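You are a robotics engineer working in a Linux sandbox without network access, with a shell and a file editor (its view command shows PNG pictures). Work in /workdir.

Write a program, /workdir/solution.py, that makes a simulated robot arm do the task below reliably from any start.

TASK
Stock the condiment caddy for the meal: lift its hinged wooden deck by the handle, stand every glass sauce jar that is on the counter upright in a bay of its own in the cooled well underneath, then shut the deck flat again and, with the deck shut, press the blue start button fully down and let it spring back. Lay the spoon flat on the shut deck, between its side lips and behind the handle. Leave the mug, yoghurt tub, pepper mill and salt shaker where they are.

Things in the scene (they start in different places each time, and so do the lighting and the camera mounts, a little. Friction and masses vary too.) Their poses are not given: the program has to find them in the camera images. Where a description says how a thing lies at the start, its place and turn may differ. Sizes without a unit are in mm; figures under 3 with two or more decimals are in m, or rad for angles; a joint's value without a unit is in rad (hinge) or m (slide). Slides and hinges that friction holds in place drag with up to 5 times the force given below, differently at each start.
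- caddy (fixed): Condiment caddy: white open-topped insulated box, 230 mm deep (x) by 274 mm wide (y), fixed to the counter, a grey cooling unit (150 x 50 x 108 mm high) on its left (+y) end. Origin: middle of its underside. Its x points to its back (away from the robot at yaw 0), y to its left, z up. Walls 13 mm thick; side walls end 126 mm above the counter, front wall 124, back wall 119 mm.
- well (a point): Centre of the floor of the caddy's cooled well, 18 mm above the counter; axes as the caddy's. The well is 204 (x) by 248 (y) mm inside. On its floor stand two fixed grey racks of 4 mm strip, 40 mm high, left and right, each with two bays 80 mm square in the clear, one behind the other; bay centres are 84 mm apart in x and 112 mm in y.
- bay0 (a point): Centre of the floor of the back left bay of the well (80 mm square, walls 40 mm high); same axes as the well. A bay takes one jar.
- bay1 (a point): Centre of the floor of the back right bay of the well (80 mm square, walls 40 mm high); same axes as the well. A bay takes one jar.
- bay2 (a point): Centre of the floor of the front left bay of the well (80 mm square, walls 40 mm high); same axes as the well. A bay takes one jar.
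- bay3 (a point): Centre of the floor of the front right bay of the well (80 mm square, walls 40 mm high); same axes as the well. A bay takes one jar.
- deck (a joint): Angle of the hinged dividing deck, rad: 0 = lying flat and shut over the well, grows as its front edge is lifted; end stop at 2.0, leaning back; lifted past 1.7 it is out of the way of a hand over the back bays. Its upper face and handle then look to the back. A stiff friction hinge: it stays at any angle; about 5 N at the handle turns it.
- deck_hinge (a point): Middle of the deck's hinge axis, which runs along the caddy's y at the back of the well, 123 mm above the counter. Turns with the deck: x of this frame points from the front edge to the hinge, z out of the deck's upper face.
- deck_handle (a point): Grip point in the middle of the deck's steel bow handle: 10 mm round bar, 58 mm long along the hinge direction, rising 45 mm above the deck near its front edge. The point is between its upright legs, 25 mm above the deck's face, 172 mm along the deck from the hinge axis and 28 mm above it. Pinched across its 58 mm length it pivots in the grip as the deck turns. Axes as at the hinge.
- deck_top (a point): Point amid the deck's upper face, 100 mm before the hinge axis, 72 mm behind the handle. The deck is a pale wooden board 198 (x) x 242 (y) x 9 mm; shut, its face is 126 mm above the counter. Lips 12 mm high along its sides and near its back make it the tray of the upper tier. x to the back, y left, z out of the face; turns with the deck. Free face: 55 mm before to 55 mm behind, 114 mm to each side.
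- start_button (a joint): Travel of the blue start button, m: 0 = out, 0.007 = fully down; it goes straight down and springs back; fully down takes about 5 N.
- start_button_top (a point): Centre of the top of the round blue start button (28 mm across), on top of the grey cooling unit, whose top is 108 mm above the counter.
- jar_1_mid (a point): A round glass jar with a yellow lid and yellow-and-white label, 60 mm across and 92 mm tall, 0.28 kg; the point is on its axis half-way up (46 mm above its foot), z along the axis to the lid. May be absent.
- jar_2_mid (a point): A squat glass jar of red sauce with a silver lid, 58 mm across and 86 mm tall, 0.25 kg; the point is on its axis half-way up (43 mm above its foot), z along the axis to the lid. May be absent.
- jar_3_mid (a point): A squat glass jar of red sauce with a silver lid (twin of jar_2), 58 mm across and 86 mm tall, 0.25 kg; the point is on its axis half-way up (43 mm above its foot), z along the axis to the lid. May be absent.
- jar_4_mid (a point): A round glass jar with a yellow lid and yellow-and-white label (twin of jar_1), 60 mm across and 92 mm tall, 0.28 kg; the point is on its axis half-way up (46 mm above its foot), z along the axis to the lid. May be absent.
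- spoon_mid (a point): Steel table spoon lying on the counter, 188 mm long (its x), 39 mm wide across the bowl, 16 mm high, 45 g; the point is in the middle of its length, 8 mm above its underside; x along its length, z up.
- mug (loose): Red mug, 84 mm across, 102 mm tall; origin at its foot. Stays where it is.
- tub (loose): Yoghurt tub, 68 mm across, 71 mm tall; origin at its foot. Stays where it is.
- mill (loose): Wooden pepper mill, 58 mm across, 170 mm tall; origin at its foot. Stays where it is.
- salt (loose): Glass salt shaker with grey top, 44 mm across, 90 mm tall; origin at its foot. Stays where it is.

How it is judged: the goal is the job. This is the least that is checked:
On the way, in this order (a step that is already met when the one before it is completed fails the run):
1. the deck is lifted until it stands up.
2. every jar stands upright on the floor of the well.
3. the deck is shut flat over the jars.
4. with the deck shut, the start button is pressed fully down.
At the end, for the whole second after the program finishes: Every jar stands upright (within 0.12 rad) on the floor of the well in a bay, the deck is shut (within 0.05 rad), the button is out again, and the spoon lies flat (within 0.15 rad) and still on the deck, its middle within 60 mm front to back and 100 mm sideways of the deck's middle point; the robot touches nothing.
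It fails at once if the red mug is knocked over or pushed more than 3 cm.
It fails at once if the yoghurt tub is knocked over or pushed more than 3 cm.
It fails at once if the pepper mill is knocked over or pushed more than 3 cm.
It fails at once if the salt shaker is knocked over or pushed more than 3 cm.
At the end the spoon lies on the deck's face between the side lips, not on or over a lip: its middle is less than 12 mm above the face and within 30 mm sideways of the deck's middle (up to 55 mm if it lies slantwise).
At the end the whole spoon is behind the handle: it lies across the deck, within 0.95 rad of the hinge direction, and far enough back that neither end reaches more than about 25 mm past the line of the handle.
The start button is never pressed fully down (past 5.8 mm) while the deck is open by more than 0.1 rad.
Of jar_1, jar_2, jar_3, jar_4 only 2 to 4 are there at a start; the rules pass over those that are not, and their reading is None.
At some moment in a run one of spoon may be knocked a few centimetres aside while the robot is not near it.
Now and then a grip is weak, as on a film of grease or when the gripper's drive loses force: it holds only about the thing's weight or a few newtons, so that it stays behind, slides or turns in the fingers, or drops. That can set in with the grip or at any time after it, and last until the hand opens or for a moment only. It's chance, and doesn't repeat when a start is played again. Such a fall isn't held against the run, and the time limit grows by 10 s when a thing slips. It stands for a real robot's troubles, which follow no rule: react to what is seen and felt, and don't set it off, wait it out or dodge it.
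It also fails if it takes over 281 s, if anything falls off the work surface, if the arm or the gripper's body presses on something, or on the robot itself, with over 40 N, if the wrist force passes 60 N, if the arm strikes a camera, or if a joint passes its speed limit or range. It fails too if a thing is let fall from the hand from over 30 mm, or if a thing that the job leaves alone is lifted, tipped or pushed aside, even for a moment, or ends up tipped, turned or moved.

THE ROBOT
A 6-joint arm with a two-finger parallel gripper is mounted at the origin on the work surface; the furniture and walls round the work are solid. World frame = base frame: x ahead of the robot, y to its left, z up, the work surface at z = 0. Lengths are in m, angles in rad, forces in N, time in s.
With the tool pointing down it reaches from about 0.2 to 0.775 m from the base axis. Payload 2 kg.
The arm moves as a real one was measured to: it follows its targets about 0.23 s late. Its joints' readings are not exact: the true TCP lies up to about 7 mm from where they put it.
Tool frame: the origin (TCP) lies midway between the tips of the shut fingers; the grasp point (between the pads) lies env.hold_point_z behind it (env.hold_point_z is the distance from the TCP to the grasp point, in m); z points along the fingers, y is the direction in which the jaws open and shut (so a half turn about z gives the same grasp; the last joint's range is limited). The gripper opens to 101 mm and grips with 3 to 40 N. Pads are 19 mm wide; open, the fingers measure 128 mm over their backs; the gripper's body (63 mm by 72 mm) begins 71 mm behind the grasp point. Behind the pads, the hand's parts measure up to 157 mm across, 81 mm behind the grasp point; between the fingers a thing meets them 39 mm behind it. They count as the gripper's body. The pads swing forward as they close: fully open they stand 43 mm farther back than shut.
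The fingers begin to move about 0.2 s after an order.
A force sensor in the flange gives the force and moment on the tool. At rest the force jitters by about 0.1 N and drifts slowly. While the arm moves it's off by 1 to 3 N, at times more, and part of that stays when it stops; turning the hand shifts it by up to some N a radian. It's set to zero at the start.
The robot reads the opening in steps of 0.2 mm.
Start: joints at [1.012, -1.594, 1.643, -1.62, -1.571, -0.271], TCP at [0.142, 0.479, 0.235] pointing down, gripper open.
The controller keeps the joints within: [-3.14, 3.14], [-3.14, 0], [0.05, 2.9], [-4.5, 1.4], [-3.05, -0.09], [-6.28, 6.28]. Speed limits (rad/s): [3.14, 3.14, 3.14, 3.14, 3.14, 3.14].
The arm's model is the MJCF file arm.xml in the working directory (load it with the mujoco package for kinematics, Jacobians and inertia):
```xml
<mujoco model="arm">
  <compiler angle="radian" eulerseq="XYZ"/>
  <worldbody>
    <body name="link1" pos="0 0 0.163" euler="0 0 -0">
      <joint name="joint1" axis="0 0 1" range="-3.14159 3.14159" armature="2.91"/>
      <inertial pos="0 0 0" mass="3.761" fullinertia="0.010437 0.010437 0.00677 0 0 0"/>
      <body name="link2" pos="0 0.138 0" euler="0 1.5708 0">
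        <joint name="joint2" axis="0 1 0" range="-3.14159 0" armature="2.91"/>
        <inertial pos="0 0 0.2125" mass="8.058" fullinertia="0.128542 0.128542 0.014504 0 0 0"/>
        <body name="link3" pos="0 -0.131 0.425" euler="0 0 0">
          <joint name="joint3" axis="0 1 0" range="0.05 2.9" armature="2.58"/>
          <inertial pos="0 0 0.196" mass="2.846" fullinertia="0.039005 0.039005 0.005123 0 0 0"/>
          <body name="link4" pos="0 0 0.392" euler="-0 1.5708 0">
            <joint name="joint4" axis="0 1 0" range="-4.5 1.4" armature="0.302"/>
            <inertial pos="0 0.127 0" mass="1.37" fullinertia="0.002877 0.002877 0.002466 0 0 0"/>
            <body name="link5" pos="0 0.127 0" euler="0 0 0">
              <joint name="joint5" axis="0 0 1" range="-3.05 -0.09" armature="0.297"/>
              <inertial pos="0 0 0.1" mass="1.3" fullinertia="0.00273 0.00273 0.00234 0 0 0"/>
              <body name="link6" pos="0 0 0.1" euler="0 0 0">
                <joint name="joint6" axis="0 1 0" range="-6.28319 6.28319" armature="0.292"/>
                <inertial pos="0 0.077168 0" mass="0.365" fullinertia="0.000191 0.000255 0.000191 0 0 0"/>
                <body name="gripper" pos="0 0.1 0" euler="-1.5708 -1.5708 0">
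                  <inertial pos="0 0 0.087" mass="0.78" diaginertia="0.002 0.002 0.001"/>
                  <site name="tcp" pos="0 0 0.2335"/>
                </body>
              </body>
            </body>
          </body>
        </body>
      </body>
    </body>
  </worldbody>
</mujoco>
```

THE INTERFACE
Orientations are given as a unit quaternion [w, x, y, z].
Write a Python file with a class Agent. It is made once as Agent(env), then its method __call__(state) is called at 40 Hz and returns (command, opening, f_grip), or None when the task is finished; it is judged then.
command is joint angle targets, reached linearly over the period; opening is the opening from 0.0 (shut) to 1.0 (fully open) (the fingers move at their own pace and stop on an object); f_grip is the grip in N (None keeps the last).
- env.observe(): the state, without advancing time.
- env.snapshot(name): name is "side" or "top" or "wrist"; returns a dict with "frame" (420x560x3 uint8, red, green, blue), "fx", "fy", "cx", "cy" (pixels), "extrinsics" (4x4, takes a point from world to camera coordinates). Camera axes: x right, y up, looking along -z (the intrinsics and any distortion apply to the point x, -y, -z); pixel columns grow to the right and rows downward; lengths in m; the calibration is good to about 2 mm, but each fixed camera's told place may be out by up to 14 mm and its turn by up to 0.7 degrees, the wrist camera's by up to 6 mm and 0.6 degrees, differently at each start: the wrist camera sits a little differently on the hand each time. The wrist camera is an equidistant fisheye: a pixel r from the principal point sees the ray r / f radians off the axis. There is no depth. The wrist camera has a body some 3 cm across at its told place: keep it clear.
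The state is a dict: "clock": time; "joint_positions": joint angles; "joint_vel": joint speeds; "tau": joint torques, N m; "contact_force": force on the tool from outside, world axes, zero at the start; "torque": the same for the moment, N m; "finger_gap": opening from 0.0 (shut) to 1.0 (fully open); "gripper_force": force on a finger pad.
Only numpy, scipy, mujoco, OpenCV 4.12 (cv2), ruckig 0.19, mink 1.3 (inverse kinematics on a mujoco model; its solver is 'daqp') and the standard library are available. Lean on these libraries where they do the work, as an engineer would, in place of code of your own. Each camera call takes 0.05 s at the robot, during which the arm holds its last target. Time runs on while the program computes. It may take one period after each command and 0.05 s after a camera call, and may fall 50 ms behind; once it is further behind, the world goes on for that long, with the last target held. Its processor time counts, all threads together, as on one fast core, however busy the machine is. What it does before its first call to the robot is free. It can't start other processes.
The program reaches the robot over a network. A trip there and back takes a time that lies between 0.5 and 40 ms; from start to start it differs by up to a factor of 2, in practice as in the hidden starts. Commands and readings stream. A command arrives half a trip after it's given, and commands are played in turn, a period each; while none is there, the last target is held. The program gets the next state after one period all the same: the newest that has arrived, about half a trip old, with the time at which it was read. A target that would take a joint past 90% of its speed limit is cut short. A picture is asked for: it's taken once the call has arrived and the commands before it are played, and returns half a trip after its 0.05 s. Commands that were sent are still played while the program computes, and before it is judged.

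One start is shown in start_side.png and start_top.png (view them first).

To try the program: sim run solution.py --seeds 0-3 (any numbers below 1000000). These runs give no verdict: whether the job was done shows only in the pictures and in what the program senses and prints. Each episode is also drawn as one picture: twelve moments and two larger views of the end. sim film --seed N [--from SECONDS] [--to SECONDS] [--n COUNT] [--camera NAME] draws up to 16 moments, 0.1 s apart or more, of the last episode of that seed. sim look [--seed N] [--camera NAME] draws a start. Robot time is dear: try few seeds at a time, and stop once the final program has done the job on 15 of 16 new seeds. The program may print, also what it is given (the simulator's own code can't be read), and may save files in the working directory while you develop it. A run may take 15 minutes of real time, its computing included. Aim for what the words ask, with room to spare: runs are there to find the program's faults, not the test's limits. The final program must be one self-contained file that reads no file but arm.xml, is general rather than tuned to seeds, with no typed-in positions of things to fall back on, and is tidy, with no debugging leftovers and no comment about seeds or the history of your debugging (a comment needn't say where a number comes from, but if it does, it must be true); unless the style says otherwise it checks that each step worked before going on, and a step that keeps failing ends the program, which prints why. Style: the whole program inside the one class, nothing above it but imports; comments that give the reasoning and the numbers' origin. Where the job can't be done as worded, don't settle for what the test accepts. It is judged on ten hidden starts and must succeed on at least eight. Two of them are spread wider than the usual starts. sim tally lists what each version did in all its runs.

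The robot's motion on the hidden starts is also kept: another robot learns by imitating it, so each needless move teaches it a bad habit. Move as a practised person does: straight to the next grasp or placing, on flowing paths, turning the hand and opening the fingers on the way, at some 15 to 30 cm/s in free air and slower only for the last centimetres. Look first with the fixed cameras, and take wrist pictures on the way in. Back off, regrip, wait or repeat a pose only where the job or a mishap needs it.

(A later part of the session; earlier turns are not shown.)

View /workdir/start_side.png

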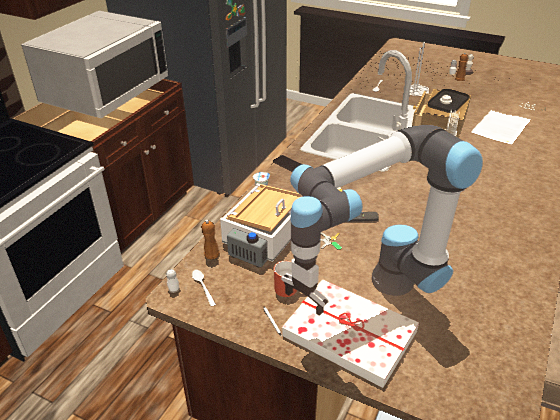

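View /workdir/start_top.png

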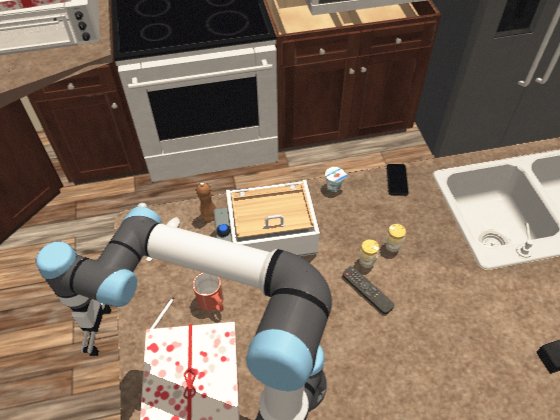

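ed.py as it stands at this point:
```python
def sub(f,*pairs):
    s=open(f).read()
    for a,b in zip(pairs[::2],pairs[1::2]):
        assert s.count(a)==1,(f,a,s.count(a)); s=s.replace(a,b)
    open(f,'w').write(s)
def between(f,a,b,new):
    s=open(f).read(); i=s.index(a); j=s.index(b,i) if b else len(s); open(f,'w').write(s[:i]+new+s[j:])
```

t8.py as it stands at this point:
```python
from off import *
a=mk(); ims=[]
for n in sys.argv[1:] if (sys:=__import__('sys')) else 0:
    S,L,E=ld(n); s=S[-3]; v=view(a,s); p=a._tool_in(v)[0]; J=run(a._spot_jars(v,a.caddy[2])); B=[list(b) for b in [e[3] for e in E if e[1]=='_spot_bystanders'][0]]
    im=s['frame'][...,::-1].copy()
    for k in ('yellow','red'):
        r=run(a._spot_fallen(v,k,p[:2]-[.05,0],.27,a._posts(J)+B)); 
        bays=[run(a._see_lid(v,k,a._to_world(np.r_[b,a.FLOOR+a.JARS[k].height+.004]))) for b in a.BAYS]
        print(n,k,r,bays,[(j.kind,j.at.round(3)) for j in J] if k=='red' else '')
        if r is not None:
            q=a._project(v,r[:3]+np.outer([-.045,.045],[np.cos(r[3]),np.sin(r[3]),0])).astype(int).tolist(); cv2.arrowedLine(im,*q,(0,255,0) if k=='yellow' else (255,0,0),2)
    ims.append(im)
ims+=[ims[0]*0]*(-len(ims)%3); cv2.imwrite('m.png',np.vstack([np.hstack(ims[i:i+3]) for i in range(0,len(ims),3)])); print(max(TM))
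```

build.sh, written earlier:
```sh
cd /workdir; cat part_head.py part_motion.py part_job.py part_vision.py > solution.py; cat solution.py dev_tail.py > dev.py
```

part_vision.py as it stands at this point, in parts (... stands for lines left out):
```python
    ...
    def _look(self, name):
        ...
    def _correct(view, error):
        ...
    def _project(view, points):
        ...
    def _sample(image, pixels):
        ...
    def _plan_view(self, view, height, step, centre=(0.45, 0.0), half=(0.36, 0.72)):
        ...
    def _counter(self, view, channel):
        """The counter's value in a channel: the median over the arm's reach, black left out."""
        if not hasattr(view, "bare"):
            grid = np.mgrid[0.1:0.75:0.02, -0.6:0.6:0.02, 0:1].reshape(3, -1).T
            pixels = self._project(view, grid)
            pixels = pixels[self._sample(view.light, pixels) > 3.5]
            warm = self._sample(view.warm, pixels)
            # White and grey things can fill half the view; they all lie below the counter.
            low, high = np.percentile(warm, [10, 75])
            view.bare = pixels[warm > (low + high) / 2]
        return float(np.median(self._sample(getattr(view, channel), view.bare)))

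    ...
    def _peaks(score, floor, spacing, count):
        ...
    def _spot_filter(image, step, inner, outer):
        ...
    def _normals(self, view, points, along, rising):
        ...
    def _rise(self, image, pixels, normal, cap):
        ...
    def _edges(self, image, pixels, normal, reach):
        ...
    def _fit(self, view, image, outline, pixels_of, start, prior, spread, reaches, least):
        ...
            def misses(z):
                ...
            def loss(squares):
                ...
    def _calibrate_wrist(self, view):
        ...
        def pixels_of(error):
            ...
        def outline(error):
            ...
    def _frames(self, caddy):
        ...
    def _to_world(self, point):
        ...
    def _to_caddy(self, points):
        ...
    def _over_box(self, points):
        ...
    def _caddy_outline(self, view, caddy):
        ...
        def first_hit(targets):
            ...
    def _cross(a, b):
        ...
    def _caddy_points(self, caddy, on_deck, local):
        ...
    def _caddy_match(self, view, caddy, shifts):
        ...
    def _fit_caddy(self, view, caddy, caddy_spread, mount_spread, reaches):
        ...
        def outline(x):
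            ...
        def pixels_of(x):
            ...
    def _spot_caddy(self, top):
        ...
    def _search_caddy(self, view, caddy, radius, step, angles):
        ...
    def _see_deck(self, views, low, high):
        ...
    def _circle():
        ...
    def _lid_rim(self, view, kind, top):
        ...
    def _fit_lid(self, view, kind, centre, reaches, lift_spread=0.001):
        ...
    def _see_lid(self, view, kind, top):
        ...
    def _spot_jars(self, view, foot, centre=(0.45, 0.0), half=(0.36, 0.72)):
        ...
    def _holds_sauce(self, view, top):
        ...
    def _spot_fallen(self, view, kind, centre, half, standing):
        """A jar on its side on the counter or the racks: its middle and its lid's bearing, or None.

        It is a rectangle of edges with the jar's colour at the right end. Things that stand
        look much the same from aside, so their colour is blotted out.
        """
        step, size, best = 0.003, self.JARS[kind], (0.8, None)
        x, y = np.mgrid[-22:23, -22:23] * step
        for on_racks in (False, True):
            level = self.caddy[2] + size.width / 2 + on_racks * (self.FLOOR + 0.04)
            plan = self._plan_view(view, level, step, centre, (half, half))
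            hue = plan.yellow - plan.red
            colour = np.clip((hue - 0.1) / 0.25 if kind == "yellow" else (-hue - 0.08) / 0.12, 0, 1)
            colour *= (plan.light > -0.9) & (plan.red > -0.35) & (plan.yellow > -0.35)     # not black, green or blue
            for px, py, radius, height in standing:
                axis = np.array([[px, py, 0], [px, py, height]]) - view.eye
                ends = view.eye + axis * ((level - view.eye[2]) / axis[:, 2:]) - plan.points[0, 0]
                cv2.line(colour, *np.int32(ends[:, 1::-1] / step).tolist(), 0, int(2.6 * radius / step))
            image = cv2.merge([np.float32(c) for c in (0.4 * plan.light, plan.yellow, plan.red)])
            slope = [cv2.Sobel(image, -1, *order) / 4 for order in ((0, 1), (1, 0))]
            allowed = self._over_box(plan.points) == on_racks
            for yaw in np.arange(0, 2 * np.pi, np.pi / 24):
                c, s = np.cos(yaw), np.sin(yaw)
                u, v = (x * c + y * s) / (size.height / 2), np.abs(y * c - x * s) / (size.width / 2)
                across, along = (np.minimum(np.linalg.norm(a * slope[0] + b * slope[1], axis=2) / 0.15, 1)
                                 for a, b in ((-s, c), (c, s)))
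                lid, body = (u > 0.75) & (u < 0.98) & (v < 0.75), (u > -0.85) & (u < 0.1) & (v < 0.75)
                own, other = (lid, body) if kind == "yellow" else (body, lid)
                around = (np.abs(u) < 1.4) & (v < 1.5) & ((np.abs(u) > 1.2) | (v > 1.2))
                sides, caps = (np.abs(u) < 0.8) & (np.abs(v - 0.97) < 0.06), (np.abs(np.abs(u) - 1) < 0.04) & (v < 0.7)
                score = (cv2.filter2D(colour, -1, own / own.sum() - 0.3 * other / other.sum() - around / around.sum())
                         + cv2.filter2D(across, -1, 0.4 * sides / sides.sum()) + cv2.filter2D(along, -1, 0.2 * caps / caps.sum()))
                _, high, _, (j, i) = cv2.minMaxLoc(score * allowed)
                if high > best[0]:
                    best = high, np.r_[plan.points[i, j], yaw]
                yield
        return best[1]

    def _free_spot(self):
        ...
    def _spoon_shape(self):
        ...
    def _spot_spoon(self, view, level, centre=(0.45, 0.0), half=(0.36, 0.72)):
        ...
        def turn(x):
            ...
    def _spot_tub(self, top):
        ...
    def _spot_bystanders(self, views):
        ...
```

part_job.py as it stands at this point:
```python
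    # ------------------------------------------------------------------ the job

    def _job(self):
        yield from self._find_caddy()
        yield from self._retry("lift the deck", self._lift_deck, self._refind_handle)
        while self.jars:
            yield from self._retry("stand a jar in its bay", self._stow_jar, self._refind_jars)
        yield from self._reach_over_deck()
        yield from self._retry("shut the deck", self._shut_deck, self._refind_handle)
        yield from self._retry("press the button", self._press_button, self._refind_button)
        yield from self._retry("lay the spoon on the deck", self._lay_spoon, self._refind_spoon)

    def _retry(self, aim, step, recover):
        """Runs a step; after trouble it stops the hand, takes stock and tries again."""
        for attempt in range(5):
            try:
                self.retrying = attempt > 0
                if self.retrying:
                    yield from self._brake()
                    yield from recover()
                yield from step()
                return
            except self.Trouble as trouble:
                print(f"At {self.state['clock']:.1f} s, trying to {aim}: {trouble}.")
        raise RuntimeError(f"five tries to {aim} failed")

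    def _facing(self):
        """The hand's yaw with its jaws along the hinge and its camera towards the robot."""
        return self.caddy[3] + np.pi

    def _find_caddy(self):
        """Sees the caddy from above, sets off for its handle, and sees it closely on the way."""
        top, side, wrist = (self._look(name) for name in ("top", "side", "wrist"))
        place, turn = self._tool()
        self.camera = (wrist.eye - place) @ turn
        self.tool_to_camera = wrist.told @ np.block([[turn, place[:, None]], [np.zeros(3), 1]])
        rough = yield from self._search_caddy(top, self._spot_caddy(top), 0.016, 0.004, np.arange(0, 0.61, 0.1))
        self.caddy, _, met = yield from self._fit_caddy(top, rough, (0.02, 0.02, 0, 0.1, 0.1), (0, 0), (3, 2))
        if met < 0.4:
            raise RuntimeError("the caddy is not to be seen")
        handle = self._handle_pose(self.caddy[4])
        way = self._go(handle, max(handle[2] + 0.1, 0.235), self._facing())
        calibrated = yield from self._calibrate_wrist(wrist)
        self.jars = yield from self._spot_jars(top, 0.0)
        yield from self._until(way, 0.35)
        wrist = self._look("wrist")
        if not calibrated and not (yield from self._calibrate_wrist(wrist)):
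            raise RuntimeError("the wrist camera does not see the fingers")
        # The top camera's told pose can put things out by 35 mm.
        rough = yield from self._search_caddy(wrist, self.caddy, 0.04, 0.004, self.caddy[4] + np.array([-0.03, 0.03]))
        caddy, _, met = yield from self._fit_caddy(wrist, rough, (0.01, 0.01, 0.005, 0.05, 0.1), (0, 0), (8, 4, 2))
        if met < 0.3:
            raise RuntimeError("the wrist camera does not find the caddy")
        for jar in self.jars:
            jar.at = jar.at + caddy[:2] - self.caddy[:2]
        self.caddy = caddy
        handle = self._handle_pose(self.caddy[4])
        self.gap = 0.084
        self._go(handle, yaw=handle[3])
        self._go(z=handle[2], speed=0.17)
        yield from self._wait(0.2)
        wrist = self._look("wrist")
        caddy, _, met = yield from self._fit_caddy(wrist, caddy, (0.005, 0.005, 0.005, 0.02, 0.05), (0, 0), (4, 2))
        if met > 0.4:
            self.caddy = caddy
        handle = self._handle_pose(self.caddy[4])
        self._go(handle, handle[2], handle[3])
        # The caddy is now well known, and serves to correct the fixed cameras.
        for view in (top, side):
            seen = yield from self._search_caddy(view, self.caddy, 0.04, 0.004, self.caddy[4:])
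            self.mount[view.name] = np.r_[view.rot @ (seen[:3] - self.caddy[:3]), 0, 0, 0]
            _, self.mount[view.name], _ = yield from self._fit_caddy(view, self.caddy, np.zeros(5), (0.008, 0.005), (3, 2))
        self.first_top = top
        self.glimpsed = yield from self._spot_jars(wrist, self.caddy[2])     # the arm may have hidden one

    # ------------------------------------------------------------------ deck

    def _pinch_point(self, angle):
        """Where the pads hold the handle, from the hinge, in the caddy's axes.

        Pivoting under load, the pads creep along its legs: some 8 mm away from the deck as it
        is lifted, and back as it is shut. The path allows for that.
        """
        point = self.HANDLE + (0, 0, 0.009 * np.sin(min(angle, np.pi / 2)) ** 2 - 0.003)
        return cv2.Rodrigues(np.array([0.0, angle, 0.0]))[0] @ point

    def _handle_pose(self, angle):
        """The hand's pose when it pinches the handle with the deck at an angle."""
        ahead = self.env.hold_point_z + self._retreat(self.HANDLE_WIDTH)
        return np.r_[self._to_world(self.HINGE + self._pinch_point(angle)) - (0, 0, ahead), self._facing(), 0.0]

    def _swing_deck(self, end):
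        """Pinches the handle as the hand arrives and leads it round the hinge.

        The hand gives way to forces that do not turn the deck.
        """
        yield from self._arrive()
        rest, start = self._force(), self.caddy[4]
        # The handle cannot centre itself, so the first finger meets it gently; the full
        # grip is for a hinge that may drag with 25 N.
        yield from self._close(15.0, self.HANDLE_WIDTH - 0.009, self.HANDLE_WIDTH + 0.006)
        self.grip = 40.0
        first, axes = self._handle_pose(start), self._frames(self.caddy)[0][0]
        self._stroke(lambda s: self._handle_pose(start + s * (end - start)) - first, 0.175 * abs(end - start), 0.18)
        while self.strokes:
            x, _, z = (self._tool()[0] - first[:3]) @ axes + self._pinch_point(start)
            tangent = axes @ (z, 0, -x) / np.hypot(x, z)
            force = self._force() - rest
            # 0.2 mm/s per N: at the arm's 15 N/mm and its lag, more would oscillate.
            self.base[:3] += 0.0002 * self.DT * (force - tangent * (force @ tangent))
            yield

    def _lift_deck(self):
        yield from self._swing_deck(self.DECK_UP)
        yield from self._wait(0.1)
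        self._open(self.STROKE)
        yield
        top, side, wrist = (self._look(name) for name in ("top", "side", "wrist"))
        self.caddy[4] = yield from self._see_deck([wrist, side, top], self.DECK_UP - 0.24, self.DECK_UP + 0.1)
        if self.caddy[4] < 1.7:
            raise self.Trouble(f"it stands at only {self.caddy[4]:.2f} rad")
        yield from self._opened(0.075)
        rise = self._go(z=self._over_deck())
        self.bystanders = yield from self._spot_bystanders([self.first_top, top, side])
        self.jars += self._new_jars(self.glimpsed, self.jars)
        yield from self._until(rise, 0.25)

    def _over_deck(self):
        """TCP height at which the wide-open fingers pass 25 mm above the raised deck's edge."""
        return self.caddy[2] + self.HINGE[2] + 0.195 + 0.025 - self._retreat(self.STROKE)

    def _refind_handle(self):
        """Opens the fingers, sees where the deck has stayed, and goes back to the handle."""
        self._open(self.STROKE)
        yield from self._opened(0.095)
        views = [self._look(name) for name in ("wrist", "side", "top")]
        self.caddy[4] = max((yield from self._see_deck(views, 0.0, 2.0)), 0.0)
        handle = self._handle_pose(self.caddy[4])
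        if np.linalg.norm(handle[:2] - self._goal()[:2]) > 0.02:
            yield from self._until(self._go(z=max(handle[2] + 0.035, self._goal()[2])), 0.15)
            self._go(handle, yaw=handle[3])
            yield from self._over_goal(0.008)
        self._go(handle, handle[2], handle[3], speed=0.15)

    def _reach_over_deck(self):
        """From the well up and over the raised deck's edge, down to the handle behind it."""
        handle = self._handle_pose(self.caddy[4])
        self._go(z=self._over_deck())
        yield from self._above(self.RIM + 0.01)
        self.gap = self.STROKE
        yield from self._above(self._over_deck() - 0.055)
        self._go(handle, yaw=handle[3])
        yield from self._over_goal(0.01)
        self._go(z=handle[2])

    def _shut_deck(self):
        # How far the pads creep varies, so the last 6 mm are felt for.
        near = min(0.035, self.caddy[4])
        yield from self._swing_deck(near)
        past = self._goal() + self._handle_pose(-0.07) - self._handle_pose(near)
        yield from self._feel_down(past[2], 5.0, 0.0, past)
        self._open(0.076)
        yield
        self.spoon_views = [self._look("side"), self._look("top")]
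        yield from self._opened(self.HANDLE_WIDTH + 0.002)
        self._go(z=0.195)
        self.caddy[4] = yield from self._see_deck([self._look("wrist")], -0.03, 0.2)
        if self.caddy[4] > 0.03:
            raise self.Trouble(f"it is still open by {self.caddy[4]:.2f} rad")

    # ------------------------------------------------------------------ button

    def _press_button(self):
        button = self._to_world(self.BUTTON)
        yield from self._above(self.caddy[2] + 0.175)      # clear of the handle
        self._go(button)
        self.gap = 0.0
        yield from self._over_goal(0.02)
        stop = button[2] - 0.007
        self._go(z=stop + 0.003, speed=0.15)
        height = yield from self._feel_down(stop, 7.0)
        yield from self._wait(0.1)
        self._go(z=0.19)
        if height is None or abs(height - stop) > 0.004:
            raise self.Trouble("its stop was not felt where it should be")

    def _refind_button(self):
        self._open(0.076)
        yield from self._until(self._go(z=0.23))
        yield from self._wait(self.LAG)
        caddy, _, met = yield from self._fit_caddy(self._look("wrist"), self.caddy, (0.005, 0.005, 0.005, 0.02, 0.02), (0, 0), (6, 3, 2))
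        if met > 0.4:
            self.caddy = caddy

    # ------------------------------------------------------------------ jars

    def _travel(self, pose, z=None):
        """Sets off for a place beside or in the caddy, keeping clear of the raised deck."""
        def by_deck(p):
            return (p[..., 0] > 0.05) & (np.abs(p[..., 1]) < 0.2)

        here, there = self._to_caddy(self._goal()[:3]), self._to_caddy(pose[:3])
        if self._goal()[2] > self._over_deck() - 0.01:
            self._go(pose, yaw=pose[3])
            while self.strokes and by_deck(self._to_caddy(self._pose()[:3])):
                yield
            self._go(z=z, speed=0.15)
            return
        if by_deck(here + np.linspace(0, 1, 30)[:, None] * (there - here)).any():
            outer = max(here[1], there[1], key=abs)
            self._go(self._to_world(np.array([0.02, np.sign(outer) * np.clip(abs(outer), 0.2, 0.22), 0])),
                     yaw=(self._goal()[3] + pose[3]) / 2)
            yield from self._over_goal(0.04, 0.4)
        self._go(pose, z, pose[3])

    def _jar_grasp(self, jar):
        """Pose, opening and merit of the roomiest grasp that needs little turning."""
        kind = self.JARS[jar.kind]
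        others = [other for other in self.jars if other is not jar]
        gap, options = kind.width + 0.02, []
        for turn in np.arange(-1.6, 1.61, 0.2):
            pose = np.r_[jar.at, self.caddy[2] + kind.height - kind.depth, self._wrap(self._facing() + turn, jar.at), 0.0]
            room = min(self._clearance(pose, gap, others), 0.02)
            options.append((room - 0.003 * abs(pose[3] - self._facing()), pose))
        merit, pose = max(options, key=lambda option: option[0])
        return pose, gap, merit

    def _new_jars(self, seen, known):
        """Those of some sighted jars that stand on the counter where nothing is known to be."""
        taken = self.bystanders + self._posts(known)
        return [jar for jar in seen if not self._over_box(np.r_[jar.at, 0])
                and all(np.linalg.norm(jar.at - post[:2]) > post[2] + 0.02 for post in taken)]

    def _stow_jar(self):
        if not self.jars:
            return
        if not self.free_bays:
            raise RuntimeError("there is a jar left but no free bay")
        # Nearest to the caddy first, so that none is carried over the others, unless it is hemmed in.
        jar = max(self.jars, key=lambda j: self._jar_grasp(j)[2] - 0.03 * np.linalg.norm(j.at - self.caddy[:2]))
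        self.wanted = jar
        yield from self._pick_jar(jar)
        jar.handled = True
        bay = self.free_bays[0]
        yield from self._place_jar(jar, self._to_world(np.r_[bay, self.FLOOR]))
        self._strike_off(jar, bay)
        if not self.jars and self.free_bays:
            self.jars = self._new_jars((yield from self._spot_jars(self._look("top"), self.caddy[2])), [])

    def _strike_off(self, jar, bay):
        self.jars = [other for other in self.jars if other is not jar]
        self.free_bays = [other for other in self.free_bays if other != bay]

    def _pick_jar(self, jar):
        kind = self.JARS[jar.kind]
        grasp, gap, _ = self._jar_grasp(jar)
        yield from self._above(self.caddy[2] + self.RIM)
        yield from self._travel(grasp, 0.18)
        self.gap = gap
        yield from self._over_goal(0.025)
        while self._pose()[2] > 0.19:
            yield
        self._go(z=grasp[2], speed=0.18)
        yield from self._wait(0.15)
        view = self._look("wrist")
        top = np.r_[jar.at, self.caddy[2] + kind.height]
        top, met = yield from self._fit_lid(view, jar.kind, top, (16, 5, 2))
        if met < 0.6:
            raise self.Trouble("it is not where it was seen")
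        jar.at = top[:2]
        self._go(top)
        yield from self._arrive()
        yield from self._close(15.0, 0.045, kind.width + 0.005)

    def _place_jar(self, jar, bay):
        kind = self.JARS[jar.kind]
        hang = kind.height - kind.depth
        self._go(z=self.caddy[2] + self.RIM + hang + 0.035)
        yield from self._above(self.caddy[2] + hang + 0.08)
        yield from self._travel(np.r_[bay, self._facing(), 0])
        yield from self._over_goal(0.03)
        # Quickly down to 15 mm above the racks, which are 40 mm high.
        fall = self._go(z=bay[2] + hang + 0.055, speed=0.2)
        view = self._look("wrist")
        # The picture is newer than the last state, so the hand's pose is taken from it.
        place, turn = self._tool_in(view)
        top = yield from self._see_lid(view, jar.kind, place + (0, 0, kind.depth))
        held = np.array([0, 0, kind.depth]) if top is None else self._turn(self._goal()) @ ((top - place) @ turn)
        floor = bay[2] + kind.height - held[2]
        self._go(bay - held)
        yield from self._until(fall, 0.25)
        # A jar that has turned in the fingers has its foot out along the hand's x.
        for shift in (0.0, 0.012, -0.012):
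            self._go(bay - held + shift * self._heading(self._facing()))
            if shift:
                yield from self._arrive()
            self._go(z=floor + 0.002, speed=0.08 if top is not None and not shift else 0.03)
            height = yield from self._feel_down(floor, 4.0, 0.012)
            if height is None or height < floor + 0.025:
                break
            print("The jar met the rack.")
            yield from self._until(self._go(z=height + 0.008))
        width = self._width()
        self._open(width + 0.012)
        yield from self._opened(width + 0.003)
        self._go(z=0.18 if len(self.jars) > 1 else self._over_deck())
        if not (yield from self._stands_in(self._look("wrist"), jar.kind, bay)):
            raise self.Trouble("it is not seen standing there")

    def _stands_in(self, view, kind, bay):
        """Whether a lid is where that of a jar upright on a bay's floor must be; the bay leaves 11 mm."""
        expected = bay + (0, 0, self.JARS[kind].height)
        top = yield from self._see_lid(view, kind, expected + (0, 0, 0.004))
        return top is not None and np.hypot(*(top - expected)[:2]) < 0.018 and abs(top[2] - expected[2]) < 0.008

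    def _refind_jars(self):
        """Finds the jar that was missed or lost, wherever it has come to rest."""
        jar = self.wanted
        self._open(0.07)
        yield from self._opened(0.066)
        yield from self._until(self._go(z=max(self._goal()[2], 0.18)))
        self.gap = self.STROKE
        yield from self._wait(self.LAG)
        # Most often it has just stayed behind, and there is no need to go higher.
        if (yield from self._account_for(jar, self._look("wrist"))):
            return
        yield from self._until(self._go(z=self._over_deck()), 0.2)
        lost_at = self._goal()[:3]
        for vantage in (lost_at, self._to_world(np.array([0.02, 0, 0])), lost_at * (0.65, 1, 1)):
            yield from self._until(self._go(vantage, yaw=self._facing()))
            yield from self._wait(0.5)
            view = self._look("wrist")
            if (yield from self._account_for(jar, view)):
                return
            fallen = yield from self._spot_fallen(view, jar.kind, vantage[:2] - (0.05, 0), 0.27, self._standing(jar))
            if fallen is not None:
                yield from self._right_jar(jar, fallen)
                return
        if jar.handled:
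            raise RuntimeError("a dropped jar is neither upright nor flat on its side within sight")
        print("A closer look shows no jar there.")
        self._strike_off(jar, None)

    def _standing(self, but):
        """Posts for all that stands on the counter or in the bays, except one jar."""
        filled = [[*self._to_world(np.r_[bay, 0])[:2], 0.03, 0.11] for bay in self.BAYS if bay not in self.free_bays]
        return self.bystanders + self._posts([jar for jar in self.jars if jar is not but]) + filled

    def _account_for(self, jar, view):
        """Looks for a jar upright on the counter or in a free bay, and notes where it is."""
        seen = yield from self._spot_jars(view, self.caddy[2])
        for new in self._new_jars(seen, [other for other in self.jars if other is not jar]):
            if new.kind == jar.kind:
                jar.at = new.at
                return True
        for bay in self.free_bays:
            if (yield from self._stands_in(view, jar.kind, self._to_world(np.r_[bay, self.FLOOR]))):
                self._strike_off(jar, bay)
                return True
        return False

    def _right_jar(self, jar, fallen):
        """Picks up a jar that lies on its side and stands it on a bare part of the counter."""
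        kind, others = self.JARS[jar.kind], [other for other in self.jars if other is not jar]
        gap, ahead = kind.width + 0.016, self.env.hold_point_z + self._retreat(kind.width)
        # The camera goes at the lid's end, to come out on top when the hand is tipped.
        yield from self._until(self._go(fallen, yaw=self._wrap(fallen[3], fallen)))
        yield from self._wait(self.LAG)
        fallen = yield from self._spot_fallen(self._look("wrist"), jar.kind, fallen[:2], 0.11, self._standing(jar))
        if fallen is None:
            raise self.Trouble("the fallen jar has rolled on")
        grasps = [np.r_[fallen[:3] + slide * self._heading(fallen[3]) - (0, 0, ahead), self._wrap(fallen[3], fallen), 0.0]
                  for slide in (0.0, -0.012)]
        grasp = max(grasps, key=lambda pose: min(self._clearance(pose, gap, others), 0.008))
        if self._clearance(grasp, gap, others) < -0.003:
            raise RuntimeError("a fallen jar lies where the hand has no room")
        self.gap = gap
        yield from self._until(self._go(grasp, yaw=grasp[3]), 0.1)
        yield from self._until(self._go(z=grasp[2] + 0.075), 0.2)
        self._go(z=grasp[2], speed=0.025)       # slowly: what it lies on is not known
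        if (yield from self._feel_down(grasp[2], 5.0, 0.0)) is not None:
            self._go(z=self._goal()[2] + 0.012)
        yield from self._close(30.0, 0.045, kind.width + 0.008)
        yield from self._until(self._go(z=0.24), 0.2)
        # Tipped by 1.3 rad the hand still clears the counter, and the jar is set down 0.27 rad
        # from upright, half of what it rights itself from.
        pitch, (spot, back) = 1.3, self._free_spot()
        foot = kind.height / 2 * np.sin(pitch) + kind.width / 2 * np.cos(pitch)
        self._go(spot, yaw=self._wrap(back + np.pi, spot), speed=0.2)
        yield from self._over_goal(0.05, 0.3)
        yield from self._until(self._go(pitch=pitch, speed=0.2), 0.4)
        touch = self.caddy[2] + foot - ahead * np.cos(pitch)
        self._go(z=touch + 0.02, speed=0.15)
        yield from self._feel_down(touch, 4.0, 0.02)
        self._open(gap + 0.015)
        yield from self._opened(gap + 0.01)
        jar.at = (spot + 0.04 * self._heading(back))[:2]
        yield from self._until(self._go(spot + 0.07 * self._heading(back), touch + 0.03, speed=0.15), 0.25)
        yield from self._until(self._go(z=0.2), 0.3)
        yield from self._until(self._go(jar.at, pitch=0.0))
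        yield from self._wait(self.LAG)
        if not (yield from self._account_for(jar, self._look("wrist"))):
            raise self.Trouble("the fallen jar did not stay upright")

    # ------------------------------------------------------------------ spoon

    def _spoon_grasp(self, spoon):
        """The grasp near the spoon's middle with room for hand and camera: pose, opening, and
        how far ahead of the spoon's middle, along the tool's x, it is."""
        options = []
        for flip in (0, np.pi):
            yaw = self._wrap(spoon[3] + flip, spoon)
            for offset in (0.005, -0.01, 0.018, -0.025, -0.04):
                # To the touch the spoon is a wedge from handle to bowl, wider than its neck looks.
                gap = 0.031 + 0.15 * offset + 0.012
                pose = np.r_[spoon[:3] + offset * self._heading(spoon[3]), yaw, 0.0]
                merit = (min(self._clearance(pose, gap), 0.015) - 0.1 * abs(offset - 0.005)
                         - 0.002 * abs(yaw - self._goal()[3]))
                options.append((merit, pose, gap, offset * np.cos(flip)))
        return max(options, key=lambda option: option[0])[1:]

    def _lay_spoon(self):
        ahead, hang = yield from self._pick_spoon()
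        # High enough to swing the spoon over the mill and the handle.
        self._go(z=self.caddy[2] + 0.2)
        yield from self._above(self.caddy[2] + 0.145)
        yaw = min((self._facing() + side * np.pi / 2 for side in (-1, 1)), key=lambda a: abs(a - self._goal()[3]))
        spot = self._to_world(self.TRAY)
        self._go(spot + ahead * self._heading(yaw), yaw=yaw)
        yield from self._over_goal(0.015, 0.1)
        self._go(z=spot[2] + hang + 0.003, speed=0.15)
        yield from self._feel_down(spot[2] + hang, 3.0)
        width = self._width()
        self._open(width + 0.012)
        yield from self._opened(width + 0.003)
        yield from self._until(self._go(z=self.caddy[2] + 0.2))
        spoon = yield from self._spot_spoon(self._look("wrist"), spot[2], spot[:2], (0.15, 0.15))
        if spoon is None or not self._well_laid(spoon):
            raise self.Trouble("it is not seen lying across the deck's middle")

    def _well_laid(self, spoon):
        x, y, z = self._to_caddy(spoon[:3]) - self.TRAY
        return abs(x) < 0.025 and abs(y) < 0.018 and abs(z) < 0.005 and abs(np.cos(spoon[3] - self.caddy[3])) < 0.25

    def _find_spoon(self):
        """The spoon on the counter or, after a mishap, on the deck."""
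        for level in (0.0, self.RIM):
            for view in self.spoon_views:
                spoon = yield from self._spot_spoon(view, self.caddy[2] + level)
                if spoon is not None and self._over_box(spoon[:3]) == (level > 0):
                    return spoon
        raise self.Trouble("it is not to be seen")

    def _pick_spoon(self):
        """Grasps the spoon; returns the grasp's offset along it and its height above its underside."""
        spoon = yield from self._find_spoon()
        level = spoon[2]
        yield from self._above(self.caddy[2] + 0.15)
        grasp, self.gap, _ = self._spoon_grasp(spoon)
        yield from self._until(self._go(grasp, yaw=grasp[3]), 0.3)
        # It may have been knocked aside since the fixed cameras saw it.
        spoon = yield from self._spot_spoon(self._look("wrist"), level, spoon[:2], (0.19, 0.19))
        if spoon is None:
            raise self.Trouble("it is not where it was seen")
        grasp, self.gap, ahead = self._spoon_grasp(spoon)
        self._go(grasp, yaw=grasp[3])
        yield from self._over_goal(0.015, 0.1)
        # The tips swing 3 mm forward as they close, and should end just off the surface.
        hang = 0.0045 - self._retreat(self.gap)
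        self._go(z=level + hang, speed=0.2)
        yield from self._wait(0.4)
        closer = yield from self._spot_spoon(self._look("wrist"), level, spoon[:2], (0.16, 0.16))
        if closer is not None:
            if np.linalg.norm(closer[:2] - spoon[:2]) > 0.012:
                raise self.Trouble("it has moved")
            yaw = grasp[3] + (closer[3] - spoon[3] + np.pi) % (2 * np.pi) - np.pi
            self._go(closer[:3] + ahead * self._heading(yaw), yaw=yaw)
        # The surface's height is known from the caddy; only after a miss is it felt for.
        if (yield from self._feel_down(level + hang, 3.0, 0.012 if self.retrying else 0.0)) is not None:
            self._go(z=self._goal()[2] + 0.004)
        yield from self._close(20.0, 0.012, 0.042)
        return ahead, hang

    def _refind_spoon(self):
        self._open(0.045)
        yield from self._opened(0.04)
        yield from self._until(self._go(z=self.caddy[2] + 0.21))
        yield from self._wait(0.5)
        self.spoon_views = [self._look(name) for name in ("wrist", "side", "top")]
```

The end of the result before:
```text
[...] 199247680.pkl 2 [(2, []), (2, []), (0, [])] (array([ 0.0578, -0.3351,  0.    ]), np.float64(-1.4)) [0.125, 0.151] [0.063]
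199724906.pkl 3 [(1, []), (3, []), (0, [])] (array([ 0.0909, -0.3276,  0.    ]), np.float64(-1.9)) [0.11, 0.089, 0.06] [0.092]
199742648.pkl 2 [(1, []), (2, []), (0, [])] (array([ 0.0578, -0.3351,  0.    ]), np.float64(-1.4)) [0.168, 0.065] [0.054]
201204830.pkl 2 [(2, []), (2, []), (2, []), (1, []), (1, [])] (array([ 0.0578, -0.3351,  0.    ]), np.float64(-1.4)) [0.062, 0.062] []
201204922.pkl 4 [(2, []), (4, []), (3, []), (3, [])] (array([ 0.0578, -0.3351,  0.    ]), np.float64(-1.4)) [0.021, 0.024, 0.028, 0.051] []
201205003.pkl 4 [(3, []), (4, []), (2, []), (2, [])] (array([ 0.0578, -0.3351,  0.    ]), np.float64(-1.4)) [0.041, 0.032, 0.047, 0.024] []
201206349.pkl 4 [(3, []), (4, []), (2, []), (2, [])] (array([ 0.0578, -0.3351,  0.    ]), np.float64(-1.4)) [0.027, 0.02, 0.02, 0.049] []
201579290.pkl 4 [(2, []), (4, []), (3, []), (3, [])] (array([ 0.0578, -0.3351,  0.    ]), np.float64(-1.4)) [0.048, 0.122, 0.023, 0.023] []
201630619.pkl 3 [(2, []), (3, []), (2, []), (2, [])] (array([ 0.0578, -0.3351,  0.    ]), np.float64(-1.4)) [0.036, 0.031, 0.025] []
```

```bash
cd /workdir; python - <<'E'
from ed import *
sub('part_vision.py','''            allowed = self._over_box(plan.points) == on_racks
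''','''            bare = np.clip(1.5 - np.hypot(plan.yellow, plan.red) / 0.08, 0, 1)
            allowed = self._over_box(plan.points) == on_racks
''','''                         + cv2.filter2D(across''','''                         - cv2.filter2D(bare, -1, body / body.sum())
                         + cv2.filter2D(across''')
E
sh build.sh; python t8.py 201204922 201205003 201204830 201206349 201579290 201630619 | cut -c1-60; cat > hook_drop.py <<'E'
def HOOK(s):
    if s.wanted is not None and s.wanted.handled and not hasattr(s,'t_lift'):
        s.t_lift=s.state['clock']; s.when={551:1.15,}.get(round(s.caddy[0]*1e3),WHEN(s)); print('drop after',s.when,s.wanted.kind)
    if hasattr(s,'t_lift') and not hasattr(s,'t_drop') and s.state['clock']>s.t_lift+s.when-.2:
        s.t_drop=s.state['clock']; s.gap=.066
    if hasattr(s,'t_drop') and s.t_drop and s.state['clock']>s.t_drop+.2:
        s.t_drop=0; s.gap=0
    if hasattr(s,'t_drop') and len(s.free_bays)<4 and not hasattr(s,'done'):
        s.done=1; print('stowed',s.state['clock']); s.job=s._wait(1)
def WHEN(s): return {4:.55,3:2.1}.get(len(s.jars),1.15) if s.wanted.kind=='yellow' or len(s.jars)==3 else 1.2
E
cat dev.py hook_drop.py > dev_drop.py; for s in 10 12-13; do sim run dev_drop.py --seeds $s; done
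```

```text
201204922 yellow None [None, None, None, None] 
201204922 red None [None, None, array([0.4922, 0.0686, 0.073
201205003 yellow None [None, None, None, None] 
201205003 red None [None, None, None, None] [('yellow', arra
201204830 yellow [ 0.4594 -0.2269  0.0327  1.8326] [None, No
201204830 red None [None, None, None, None] [('yellow', arra
201206349 yellow None [None, None, None, None] 
201206349 red None [None, None, None, None] [('yellow', arra
201579290 yellow [ 0.3382 -0.1832  0.0331  1.8326] [None, No
201579290 red None [None, None, None, None] [('yellow', arra
201630619 yellow None [None, None, None, None] 
201630619 red [0.4936 0.0016 0.0905 1.5708] [None, None, Non
0.015145670999999972
seed 10: ran (59.84 s)
  peaks (forces smoothed over 0.04 s; joint_speed as a share of its limit): {'wrist_N': 13.07, 'joint_speed': 0.52}
  printed:
    drop after 1.15 yellow
    At 12.5 s, trying to stand a jar in its bay: it slipped from the fingers.
    At 40.4 s, trying to stand a jar in its bay: the fallen jar did not stay upright.
    Stopped: a dropped jar is neither upright nor flat on its side within sight
    log 205857603
seed 10 drawn, picture: /workdir/pics/film_18_10.png
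1 run
seed 12: stopped at 67.18 s: the arm or the gripper's body pressed on something with over 40 N (gripper body on jar_4_c1) (67.18 s)
  peaks (forces smoothed over 0.04 s; joint_speed as a share of its limit): {'wrist_N': 45.92, 'joint_speed': 0.53}
  printed:
    drop after 0.55 yellow
    At 11.6 s, trying to stand a jar in its bay: it slipped from the fingers.
    At 39.7 s, trying to stand a jar in its bay: the fallen jar did not stay upright.
    At 50.5 s, trying to stand a jar in its bay: the fallen jar has rolled on.
seed 13: ran (28.37 s)
  peaks (forces smoothed over 0.04 s; joint_speed as a share of its limit): {'wrist_N': 11.3, 'joint_speed': 0.47}
  printed:
    drop after 2.1 red
    At 13.1 s, trying to stand a jar in its bay: it slipped from the fingers.
    stowed 26.025
    log 206696434
seed 12 drawn, picture: /workdir/pics/film_20_12.png
seed 13 drawn, picture: /workdir/pics/film_20_13.png
2 run
```

```bash
cd /workdir; python rep.py 205857603 | cut -c1-150| tail -32; sim film --seed 10 --from 27 --to 42 --n 16 --camera top; sim film --seed 12 --from 40 --to 67 --n 16 --camera wrist
```

View /workdir/m.png

View /workdir/p.png

```text
27.18 _feel_down  None
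27.66 _close  0.05653194444444445
36.26 _feel_down  0.04617502270297396
40.30 _spot_jars wrist []
40.33 _see_lid wrist None
40.35 _see_lid wrist None
40.38 _see_lid wrist None
40.40 _see_lid wrist None
41.09 _spot_jars wrist []
41.12 _see_lid wrist None
41.14 _see_lid wrist None
41.17 _see_lid wrist None
41.19 _see_lid wrist None
43.64 _spot_jars wrist []
43.72 _see_lid wrist None
43.79 _see_lid wrist None
43.87 _see_lid wrist None
43.94 _see_lid wrist None
46.34 _spot_fallen wrist None
49.71 _spot_jars wrist [(kind='yellow', at=([ 0.4229, -0.3958]), handled=False)]
49.78 _see_lid wrist None
49.86 _see_lid wrist None
49.93 _see_lid wrist None
50.01 _see_lid wrist None
52.41 _spot_fallen wrist None
55.80 _spot_jars wrist []
55.88 _see_lid wrist None
55.95 _see_lid wrist None
56.02 _see_lid wrist None
56.10 _see_lid wrist None
58.50 _spot_fallen wrist None
cpu [0.0156 0.0162 0.0164 0.0174 0.0191 0.0217 0.0383 0.0731]
picture: /workdir/pics/part_0_10.png
picture: /workdir/pics/part_1_12.png
```

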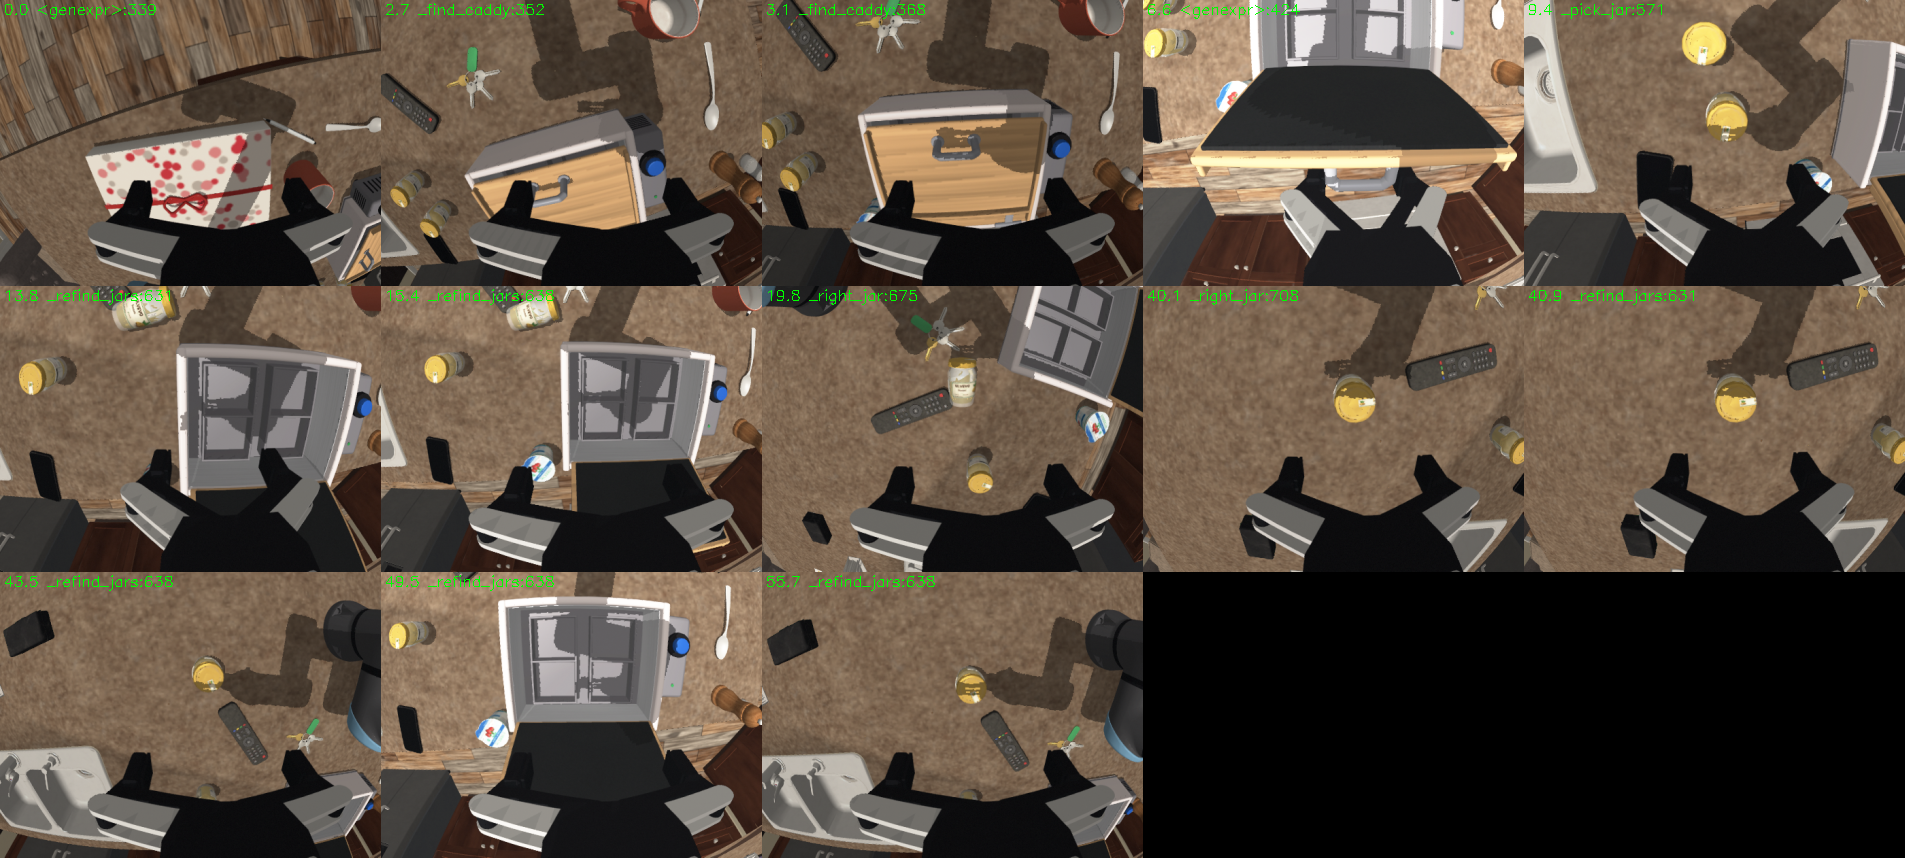

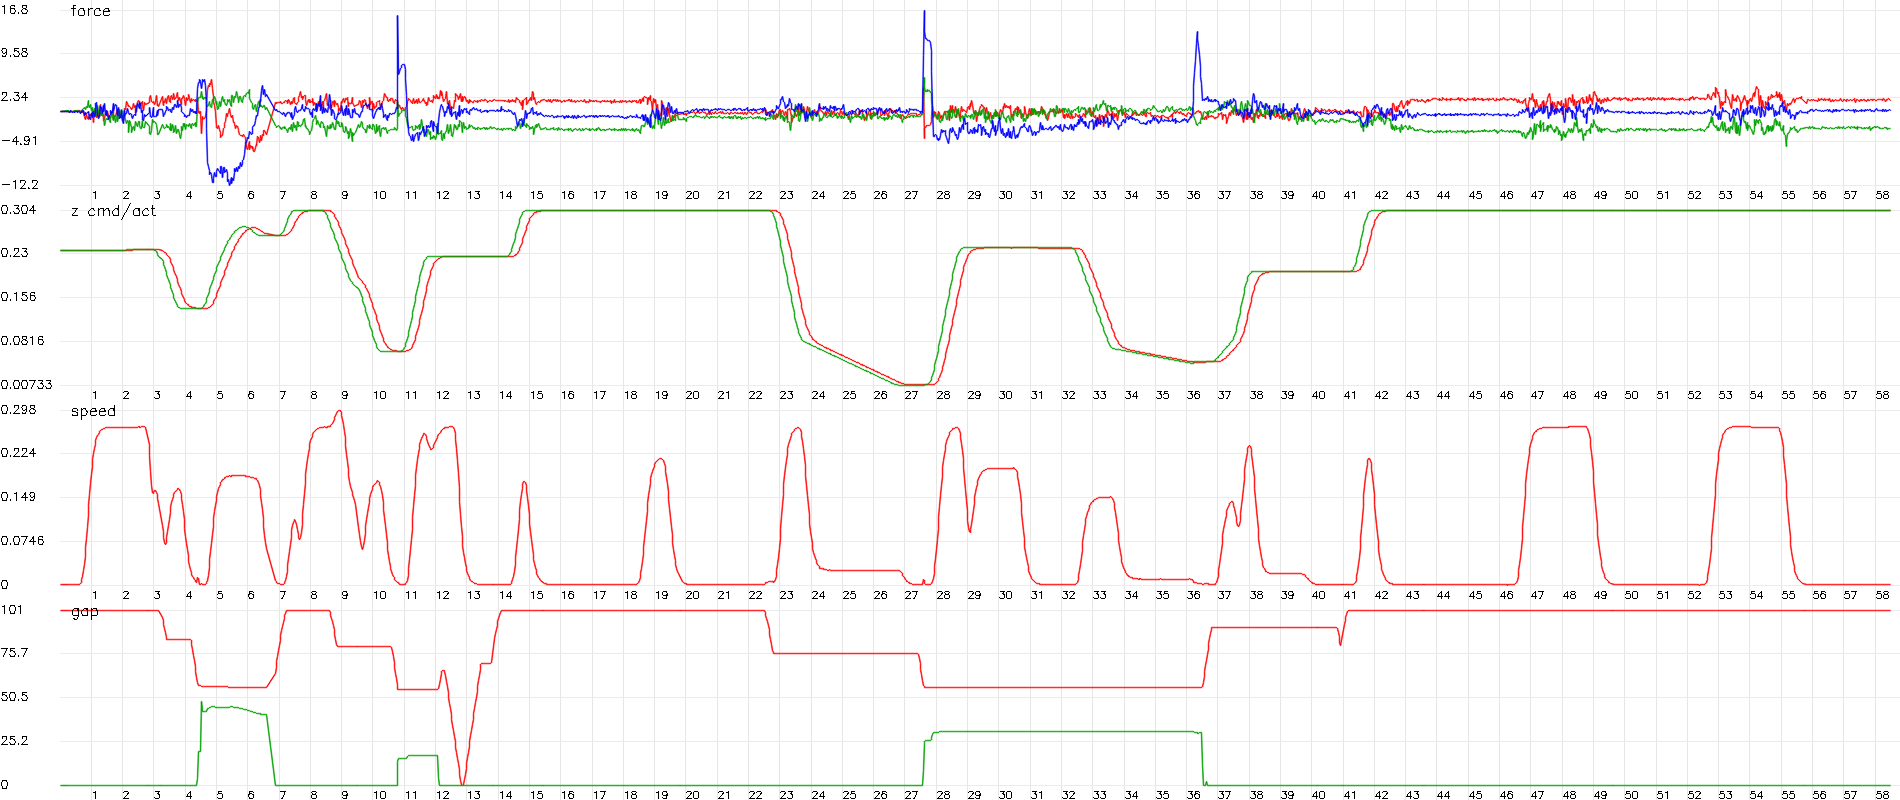

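```bash
cd /workdir; python - <<'E'
from ed import *
sub('part_job.py','seen = yield from self._spot_jars(view, self.caddy[2])','seen = yield from self._spot_jars(view, self.caddy[2], view.eye[:2], (0.45, 0.45))',
'''        self._open(0.07)
''','''        self._open(max(self._width(), 0.07))
''','''speed=0.025)       # slowly: what it lies on is not known
        if (yield from self._feel_down(grasp[2], 5.0, 0.0)) is not None:
            self._go(z=self._goal()[2] + 0.012)
''','''speed=0.018)       # slowly: what it lies on is not known
        height = yield from self._feel_down(grasp[2], 4.0, 0.0)
        if height is not None:
            if height > grasp[2] + 0.02:
                raise self.Trouble("the hand met something on its way to the fallen jar")
            self._go(z=height + 0.012)
''','grasp[2] + 0.075','grasp[2] + 0.06','touch + 0.02, speed','touch + 0.012, speed')
sub('part_vision.py','''                    best = high, np.r_[plan.points[i, j], yaw]
                yield
''','''                    best = high, np.r_[plan.points[i, j], yaw]
            yield
''','np.mgrid[0.1:0.75:0.02','np.mgrid[0.0:0.75:0.02')
E
sh build.sh; cat > hook_all.py <<'E'
def HOOK(s):
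    t=s.state['clock']; H=s.__dict__.setdefault('H',dict(n=0,held=False,at=None,undo=None,seen=set()))
    held=s.least_width>0
    if held and not H['held']:
        what='spoon' if s.least_width<.02 else 'jar' if s.least_width<.046 else 'up' if not s.bystanders else 'down'
        if what not in H['seen'] and what in PLAN(s):
            H['seen'].add(what); H['at']=t+PLAN(s)[what]-.2; print('forced slip',what,round(t,1))
    H['held']=held
    if H['at'] and t>H['at']: H['at']=None; H['undo']=t+.3; s.gap=s._width()+.014
    if H['undo'] and t>H['undo']:
        H['undo']=None
        if s.least_width>0: s.gap=0
def PLAN(s): return dict(up=.9,jar=.55,down=.8,spoon=1.2) if s.caddy[1]>0 else dict(up=1.7,jar=.2,down=1.5,spoon=2.3)
E
cat dev.py hook_all.py > dev_drop.py; sim run dev_drop.py --seeds 12,3 || for s in 12 3; do sim run dev_drop.py --seeds $s; done
```

```text
seed 12: ran (100.62 s, 0.99 s of it while the program computed)
  peaks (forces smoothed over 0.04 s; joint_speed as a share of its limit): {'wrist_N': 26.12, 'joint_speed': 0.5}
  printed:
    forced slip up 4.3
    At 5.8 s, trying to lift the deck: it slipped from the fingers.
    forced slip jar 15.4
    At 16.6 s, trying to stand a jar in its bay: it slipped from the fingers.
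    forced slip down 76.7
    forced slip spoon 87.0
    At 88.9 s, trying to lay the spoon on the deck: it slipped from the fingers.
    log 207953612
seed 3: stopped at 53.00 s: the force at the wrist passed 60 N (53.0 s, 0.67 s of it while the program computed)
  peaks (forces smoothed over 0.04 s; joint_speed as a share of its limit): {'wrist_N': 62.62, 'joint_speed': 0.51}
  printed:
    forced slip up 4.4
    At 6.9 s, trying to lift the deck: it stands at only 1.57 rad.
    forced slip jar 15.1
    At 16.0 s, trying to stand a jar in its bay: it slipped from the fingers.
    forced slip down 39.4
    forced slip spoon 49.8
    At 52.7 s, trying to lay the spoon on the deck: it slipped from the fingers.
    log 207953593
seed 3 drawn, picture: /workdir/pics/film_22_3.png
seed 12 drawn, picture: /workdir/pics/film_22_12.png
2 run
```

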